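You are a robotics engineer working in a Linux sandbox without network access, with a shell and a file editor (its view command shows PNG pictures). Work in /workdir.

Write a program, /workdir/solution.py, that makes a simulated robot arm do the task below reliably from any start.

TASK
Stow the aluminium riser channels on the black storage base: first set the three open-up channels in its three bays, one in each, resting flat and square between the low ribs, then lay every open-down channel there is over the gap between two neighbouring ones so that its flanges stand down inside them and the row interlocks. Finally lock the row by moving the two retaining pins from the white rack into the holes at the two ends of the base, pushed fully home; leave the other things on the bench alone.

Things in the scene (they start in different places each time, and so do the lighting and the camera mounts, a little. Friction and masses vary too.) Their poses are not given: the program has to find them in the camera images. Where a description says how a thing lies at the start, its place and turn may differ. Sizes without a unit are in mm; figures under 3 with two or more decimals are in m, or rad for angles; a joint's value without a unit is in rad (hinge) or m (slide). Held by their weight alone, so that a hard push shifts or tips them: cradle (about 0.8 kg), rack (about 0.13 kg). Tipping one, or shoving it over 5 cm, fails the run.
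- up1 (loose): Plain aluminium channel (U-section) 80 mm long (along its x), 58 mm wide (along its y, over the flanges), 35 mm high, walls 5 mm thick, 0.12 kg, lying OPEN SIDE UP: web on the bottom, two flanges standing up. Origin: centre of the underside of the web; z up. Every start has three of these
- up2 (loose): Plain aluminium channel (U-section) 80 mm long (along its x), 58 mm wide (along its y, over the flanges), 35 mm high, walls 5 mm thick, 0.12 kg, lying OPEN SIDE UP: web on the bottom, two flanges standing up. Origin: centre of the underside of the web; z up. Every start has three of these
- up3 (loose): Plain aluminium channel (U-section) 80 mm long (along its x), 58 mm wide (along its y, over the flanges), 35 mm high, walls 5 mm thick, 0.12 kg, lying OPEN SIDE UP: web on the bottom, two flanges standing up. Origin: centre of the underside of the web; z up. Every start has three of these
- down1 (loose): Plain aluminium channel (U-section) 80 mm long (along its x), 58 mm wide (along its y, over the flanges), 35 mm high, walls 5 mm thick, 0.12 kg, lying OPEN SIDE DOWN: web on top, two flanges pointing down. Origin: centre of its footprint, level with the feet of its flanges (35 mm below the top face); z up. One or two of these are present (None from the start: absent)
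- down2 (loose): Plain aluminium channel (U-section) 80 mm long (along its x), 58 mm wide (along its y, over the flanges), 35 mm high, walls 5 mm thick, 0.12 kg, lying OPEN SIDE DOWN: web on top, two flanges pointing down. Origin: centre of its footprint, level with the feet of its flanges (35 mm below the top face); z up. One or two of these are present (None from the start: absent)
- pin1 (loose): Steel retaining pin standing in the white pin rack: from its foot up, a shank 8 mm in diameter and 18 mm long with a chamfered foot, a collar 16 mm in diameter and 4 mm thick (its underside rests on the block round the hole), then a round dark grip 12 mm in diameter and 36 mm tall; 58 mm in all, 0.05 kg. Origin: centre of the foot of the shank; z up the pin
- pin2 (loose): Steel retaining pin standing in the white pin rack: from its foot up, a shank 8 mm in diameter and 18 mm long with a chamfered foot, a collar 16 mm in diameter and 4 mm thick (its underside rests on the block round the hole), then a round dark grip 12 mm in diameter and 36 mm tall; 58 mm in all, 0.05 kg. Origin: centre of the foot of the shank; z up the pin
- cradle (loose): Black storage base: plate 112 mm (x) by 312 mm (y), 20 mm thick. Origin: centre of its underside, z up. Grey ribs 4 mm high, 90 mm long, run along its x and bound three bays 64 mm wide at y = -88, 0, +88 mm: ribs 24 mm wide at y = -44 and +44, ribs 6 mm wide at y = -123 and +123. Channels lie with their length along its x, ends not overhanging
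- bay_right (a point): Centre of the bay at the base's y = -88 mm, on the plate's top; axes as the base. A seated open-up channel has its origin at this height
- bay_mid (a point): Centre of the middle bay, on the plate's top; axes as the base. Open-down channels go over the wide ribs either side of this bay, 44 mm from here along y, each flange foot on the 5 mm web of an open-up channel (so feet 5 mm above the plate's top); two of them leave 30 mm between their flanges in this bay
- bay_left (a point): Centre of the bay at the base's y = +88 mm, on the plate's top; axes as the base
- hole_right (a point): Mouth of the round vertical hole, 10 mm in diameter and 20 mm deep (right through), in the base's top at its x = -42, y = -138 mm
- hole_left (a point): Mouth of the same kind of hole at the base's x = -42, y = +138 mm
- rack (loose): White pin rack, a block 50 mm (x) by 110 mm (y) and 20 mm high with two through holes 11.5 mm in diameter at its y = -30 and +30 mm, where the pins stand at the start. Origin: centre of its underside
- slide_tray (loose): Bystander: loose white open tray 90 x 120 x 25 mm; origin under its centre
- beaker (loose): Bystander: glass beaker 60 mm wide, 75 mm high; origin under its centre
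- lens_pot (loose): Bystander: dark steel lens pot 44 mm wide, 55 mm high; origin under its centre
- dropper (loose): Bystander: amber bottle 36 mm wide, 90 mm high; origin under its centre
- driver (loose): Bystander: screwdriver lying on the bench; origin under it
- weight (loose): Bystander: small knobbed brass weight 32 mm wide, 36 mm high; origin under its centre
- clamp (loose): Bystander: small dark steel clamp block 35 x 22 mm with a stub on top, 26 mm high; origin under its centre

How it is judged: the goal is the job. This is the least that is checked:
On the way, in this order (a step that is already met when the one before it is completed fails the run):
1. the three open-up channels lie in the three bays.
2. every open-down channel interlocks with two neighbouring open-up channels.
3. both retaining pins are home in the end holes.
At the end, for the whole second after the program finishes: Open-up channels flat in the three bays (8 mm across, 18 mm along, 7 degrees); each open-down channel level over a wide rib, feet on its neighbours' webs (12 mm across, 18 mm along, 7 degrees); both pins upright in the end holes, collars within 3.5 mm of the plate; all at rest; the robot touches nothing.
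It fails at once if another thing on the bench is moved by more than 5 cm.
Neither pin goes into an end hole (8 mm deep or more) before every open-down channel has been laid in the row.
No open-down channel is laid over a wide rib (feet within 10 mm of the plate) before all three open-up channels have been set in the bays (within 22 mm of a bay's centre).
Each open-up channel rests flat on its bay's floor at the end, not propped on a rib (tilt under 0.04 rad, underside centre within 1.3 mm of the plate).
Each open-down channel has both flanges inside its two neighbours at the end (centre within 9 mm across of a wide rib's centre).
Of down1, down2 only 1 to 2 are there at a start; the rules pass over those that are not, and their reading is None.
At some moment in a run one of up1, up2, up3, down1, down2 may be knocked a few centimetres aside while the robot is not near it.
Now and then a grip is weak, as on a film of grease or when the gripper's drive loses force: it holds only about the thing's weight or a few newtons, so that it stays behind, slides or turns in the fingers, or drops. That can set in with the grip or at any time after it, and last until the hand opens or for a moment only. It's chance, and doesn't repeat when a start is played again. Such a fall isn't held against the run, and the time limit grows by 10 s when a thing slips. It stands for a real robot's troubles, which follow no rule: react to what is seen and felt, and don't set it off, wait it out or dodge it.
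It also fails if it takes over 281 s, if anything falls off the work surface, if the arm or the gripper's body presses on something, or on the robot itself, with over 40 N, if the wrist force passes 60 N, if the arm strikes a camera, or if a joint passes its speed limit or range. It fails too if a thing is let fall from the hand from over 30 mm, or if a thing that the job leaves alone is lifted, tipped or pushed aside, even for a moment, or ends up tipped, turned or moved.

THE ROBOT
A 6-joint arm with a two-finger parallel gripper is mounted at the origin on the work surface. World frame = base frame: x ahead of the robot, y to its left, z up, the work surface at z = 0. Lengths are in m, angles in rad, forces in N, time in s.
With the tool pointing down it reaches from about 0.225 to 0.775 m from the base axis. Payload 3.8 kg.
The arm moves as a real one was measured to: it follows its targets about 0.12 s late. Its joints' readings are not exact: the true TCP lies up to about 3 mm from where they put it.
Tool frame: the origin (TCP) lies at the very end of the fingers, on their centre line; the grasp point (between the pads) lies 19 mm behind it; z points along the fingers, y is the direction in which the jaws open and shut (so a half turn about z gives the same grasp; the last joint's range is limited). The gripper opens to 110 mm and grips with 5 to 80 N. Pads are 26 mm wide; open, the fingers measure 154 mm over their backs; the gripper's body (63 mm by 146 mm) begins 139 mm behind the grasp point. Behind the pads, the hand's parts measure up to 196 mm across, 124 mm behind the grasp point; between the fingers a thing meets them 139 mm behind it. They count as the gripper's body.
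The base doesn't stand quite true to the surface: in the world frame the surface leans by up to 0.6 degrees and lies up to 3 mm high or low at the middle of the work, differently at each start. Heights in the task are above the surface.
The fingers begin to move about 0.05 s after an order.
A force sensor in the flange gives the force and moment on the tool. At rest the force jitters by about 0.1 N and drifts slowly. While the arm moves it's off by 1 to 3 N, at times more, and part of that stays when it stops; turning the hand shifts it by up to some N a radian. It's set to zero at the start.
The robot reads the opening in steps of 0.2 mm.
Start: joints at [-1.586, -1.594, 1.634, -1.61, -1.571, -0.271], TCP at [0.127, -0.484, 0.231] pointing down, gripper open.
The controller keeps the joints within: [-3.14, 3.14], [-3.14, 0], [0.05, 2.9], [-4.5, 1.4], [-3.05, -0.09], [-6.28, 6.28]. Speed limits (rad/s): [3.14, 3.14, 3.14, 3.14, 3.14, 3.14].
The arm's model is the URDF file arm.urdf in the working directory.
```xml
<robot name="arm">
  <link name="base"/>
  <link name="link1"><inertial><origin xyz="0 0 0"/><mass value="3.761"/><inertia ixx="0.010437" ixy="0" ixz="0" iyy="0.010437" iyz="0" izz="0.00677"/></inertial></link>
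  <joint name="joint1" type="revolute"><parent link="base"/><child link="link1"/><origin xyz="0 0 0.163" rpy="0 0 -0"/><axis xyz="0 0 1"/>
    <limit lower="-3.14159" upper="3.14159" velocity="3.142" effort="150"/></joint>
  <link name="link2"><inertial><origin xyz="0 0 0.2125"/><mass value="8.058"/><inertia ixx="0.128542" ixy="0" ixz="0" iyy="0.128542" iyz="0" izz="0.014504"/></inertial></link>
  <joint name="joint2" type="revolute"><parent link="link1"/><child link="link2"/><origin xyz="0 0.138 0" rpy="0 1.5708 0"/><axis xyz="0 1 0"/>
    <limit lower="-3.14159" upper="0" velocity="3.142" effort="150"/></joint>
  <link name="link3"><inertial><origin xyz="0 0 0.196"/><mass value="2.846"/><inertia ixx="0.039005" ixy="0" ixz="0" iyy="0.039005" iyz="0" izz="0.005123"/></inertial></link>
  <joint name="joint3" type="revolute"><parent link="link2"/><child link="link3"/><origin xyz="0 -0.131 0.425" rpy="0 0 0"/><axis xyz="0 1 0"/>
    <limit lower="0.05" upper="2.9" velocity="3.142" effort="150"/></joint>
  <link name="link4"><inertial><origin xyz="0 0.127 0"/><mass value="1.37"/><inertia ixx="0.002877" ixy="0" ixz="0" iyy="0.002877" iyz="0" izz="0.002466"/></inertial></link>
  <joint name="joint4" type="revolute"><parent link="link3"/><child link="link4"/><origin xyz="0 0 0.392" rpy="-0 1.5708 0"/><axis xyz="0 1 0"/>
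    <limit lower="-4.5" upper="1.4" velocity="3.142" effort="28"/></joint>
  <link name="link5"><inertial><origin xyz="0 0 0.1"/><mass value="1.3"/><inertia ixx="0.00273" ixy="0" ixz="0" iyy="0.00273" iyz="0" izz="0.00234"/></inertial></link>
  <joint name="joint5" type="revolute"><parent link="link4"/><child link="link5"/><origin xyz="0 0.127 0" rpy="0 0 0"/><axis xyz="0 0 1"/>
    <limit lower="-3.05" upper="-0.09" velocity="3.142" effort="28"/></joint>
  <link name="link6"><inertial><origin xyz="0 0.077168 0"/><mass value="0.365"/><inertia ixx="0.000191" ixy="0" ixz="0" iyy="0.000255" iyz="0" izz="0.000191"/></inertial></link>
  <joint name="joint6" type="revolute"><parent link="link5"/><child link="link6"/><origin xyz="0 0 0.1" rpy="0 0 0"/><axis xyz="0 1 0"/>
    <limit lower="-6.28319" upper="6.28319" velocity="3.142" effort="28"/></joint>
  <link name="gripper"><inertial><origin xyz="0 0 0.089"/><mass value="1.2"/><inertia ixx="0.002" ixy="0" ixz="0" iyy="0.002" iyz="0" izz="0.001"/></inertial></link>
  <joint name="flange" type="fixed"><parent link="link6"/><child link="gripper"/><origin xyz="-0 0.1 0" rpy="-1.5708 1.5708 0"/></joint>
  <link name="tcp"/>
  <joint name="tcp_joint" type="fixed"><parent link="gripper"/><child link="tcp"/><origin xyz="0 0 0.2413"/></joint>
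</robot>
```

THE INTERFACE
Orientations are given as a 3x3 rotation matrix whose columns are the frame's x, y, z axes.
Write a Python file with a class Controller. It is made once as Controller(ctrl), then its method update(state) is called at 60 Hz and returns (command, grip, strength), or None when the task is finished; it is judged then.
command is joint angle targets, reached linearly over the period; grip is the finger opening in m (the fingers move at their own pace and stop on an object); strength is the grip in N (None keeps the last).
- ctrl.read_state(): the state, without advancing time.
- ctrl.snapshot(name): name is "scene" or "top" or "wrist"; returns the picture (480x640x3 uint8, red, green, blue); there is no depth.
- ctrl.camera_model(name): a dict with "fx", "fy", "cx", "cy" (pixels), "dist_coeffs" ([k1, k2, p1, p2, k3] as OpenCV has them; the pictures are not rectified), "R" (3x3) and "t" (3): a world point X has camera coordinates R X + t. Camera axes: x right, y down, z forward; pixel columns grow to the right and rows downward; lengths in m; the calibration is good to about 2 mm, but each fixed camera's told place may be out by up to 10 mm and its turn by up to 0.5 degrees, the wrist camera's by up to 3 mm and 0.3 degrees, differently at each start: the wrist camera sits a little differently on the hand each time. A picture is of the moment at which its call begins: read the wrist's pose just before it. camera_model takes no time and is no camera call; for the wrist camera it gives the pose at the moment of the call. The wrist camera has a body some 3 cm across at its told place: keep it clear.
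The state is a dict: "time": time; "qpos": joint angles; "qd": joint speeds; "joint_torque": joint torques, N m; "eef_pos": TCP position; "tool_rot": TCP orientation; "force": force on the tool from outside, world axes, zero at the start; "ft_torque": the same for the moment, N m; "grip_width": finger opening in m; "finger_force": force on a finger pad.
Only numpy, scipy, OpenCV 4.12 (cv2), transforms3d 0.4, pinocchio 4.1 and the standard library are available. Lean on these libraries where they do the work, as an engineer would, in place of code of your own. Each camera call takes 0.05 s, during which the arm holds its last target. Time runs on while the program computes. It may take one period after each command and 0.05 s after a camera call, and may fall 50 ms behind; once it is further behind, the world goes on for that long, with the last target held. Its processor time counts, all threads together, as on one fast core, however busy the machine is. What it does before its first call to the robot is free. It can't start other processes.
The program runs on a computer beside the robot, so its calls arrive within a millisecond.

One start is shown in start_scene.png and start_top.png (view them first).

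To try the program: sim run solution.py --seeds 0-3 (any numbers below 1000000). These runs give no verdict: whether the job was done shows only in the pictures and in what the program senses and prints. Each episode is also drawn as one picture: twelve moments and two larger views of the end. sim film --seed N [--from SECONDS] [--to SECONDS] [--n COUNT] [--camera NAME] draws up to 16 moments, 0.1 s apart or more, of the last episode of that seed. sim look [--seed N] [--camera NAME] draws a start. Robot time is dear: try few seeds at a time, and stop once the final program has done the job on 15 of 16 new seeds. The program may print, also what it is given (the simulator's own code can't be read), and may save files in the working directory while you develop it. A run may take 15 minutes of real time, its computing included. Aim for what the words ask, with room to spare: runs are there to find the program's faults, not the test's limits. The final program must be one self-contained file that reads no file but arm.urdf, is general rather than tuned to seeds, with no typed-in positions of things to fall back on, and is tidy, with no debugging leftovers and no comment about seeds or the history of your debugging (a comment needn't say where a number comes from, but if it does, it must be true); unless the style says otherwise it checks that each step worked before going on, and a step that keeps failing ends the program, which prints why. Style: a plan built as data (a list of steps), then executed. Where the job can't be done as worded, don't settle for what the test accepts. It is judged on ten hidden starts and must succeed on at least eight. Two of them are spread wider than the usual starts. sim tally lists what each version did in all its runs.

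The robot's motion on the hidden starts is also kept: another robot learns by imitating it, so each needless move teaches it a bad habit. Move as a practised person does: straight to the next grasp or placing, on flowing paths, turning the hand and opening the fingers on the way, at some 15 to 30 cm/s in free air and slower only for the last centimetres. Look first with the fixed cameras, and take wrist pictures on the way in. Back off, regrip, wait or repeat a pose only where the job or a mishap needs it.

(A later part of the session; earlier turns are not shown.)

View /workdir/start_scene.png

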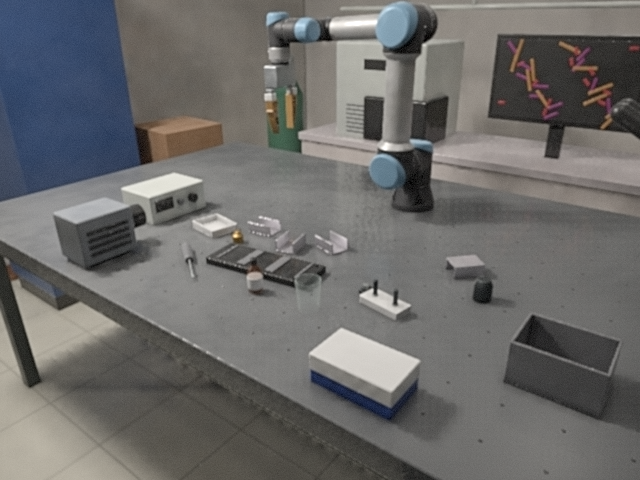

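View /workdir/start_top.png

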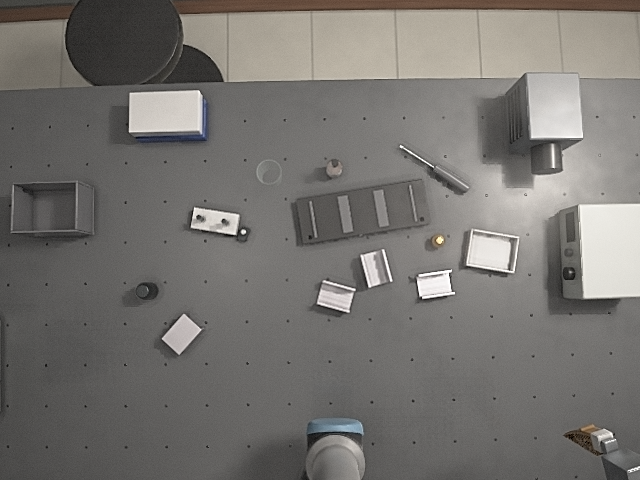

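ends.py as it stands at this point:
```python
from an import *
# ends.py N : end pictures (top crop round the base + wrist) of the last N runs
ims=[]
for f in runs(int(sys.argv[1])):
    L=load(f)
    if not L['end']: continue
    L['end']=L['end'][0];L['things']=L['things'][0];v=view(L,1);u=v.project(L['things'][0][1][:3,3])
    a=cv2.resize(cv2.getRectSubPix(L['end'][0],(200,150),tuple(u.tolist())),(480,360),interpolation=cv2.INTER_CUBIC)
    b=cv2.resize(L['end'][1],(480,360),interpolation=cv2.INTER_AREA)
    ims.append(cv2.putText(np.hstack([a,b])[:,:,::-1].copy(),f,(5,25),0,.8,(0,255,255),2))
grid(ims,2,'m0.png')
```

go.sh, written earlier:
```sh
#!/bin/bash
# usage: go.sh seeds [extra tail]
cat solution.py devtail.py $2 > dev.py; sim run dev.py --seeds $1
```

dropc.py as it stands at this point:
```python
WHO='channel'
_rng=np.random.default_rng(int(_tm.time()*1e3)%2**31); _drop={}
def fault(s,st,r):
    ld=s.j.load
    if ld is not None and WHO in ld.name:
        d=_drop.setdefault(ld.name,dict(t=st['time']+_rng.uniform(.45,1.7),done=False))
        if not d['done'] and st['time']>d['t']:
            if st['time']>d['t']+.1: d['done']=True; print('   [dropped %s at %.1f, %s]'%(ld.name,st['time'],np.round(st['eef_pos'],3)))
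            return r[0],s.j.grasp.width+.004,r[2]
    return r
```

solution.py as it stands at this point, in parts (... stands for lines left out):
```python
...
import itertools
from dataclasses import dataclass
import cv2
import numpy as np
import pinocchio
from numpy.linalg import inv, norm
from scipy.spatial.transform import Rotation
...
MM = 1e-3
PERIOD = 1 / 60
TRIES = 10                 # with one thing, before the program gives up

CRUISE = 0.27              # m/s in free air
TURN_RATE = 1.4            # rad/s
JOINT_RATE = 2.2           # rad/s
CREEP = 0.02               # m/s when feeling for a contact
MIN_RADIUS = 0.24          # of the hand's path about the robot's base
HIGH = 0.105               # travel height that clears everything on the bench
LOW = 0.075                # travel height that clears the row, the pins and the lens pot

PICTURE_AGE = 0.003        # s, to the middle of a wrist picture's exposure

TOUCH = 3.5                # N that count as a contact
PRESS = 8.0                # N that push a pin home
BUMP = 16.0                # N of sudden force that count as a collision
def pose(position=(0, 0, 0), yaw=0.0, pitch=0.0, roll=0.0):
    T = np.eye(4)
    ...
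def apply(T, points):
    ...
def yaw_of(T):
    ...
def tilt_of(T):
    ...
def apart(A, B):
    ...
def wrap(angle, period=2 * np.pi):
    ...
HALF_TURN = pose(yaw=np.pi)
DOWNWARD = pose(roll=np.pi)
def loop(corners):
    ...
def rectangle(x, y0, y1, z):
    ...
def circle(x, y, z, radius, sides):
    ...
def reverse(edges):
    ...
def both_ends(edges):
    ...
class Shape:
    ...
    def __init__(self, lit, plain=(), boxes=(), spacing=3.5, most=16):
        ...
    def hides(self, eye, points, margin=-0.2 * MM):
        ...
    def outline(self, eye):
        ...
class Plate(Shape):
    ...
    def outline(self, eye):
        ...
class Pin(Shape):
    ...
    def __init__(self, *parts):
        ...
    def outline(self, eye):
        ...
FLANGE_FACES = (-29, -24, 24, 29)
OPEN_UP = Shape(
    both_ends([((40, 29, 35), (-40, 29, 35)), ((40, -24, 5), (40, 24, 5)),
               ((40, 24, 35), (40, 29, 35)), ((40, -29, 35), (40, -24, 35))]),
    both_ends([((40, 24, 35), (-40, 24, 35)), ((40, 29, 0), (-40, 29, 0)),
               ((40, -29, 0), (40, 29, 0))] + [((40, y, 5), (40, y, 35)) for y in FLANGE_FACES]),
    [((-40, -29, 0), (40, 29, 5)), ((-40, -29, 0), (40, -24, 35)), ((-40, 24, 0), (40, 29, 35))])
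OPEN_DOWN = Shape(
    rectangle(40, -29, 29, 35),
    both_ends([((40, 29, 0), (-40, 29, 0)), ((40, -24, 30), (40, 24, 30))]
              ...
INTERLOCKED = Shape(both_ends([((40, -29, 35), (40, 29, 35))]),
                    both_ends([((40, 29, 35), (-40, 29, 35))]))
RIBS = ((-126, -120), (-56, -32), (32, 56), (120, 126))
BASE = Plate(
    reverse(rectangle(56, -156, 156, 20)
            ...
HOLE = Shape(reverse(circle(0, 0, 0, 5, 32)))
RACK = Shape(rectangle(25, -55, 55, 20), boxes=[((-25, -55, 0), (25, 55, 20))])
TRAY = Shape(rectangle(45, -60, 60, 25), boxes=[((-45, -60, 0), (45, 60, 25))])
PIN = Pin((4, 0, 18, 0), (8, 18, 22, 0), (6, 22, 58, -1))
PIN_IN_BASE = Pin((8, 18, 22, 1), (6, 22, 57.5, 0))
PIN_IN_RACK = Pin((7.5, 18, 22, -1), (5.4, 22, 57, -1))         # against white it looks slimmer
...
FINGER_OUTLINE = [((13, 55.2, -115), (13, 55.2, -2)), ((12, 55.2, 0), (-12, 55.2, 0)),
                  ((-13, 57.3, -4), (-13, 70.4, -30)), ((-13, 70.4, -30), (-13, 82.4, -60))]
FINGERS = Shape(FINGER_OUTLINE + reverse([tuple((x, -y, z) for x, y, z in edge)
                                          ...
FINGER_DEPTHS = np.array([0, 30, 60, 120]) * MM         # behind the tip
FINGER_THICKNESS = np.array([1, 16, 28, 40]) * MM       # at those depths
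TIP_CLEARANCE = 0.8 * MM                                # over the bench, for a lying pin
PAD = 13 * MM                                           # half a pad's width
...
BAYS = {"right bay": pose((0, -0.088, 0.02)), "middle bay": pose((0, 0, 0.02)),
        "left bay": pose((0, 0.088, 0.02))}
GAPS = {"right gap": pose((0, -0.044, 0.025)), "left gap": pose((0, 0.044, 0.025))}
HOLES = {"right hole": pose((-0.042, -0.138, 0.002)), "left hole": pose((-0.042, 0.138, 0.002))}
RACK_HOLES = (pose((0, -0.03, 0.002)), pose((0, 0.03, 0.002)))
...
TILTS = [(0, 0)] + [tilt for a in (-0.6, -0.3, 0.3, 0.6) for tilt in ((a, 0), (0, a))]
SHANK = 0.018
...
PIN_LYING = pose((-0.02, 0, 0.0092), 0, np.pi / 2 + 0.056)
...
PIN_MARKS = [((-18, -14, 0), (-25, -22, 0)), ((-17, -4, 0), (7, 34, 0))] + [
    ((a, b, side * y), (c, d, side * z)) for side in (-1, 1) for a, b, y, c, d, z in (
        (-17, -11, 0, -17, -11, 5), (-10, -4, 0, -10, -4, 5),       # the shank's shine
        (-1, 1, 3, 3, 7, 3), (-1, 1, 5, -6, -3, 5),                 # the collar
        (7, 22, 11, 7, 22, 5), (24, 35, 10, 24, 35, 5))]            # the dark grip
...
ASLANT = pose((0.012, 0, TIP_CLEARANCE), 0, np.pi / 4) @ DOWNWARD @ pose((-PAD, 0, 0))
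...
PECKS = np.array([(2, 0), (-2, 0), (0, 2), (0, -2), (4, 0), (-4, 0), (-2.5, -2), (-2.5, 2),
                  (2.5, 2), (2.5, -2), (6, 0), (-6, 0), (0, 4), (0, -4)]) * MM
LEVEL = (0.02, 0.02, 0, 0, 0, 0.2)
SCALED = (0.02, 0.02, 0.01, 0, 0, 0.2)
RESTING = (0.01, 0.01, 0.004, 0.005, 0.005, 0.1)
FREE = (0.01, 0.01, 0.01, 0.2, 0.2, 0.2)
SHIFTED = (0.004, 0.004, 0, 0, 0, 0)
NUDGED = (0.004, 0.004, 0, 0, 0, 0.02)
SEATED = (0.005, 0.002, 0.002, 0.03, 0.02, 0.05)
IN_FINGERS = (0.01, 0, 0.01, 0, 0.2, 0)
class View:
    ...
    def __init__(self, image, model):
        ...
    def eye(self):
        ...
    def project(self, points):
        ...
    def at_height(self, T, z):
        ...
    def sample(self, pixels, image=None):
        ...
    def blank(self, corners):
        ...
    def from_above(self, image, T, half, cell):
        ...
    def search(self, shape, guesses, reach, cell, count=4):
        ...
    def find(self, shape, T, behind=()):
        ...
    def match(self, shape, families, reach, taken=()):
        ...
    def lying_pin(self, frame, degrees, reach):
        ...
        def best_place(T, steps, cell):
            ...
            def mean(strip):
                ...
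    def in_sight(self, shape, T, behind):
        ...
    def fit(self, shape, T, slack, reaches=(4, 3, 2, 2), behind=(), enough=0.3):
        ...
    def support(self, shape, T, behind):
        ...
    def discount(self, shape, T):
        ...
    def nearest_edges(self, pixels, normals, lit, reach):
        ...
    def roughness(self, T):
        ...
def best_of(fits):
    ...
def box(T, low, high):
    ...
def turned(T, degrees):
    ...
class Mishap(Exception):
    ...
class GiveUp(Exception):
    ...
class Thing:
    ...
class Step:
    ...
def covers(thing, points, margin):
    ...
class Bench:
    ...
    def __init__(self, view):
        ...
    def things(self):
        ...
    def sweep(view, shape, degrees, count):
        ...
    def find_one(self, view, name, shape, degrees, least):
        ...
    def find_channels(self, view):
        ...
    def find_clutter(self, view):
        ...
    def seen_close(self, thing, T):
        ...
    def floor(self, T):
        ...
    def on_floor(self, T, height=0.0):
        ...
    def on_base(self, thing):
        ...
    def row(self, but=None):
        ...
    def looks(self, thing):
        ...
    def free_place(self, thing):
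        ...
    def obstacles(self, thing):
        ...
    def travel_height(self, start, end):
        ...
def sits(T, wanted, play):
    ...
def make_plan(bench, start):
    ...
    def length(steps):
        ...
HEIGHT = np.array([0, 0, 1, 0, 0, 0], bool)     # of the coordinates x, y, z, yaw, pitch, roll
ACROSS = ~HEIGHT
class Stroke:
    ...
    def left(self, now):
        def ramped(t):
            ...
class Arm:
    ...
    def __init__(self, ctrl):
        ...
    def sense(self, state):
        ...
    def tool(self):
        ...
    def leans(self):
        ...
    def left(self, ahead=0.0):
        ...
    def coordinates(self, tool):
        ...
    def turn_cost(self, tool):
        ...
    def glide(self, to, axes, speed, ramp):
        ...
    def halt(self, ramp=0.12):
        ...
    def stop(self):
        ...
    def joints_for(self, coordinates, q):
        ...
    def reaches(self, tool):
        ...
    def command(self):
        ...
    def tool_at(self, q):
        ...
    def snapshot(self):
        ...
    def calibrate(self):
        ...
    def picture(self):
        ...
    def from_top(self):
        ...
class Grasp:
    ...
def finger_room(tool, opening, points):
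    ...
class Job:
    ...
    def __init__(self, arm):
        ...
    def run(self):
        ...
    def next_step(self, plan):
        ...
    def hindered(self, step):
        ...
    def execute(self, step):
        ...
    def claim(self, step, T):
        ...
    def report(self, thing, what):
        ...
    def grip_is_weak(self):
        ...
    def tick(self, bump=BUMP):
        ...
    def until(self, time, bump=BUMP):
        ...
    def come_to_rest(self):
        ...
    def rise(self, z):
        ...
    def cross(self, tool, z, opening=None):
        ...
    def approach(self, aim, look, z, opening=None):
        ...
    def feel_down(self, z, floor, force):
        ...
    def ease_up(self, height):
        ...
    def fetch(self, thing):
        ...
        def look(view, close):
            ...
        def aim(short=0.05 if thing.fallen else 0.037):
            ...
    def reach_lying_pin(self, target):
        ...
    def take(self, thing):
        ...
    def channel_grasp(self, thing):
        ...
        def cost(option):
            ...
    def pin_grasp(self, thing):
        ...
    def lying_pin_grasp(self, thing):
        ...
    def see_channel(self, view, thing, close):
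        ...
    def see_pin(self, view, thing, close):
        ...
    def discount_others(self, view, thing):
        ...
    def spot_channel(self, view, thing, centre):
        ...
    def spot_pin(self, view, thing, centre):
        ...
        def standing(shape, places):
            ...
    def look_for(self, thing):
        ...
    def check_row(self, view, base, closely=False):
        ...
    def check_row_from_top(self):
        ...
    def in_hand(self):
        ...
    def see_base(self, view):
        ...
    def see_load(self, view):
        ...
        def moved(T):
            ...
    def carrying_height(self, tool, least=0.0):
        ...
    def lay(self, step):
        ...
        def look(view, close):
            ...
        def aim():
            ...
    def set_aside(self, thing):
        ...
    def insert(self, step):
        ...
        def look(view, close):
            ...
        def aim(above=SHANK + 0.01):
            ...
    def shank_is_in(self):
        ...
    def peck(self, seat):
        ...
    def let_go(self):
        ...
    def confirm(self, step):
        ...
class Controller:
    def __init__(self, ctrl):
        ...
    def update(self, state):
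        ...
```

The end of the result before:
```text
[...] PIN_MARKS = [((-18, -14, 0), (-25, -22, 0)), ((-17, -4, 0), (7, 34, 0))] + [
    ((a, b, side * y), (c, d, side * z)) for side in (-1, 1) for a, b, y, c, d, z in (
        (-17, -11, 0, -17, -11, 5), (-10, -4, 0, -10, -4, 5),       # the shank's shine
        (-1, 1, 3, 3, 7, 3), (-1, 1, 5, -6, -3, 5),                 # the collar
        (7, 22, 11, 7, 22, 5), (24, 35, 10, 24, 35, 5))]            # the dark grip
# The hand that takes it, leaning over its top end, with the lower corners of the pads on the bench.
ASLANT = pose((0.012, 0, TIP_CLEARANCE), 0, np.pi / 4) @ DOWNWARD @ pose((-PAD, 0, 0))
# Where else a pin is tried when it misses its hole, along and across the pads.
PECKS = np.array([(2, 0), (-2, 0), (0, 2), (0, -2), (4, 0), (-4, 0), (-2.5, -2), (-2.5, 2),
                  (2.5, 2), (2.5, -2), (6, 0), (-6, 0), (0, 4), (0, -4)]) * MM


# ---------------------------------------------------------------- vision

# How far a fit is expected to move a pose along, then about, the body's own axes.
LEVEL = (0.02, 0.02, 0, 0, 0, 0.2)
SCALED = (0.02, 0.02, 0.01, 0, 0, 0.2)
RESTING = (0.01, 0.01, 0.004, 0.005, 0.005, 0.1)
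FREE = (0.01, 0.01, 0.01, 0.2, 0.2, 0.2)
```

```bash
cd /workdir && sed -i 's/# travel height that clears everything on the bench/# travel height that clears the tallest bystander/' solution.py && sed -i "s/d=_drop.setdefault(ld.name,dict(t=st\['time'\]+_rng.uniform(.45,1.7),done=False))/d=_drop.setdefault(ld.name,dict(t=st['time']+_rng.uniform(.45,2.0),done=_rng.random()<.45))/" dropc.py && ./go.sh 111-114 dropc.py 2>&1 | cut -c1-200 | grep -v -e drawn -e "\[weak"; python ends.py 4
```

View /workdir/m0.png

```text
seed 111: ran (54.29 s, 0.74 s of it while the program computed)
  peaks (forces smoothed over 0.04 s; joint_speed as a share of its limit): {'wrist_N': 23.9, 'joint_speed': 0.45}
  printed:
       [9377.74]
       [dropped open-up channel 3 at 11.1, [0.628 0.028 0.055]]
    11.2 s, open-up channel 3: the hand met something.
       [dropped open-up channel 2 at 18.0, [0.623 0.116 0.062]]
    18.1 s, open-up channel 2: the hand met something.
    22.9 s, open-down channel 1: the grip feels weak.
       [dropped open-down channel 2 at 31.5, [ 0.573 -0.31   0.117]]
    31.7 s, open-down channel 2: it slipped out of the fingers.
    The row is stowed and locked.
seed 112: ran (46.91 s, 1.04 s of it while the program computed)
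  peaks (forces smoothed over 0.04 s; joint_speed as a share of its limit): {'wrist_N': 14.87, 'joint_speed': 0.46}
  printed:
       [9378.67]
       [dropped open-up channel 3 at 11.3, [0.401 0.303 0.115]]
    11.4 s, open-up channel 3: it slipped out of the fingers.
    The row is stowed and locked.
seed 113: ran (50.35 s, 1.38 s of it while the program computed)
  peaks (forces smoothed over 0.04 s; joint_speed as a share of its limit): {'wrist_N': 16.73, 'joint_speed': 0.41}
  printed:
       [9377.04]
       [dropped open-down channel 1 at 22.2, [0.537 0.139 0.117]]
    22.4 s, open-down channel 1: it slipped out of the fingers.
    23.7 s, open-down channel 1: it is not where it was.
    27.9 s, open-down channel 1: the grip feels weak.
    The row is stowed and locked.
seed 114: ran (57.68 s, 1.43 s of it while the program computed)
  peaks (forces smoothed over 0.04 s; joint_speed as a share of its limit): {'wrist_N': 14.19, 'joint_speed': 0.51}
  printed:
       [9377.19]
       [dropped open-up channel 3 at 5.5, [ 0.633 -0.052  0.088]]
    5.6 s, open-up channel 3: it slipped out of the fingers.
       [dropped open-down channel 1 at 26.1, [ 0.591 -0.104  0.102]]
    26.2 s, open-down channel 1: it slipped out of the fingers.
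    26.7 s, open-up channel 3: it has come out of its place.
    The row is stowed and locked.
4 run
```

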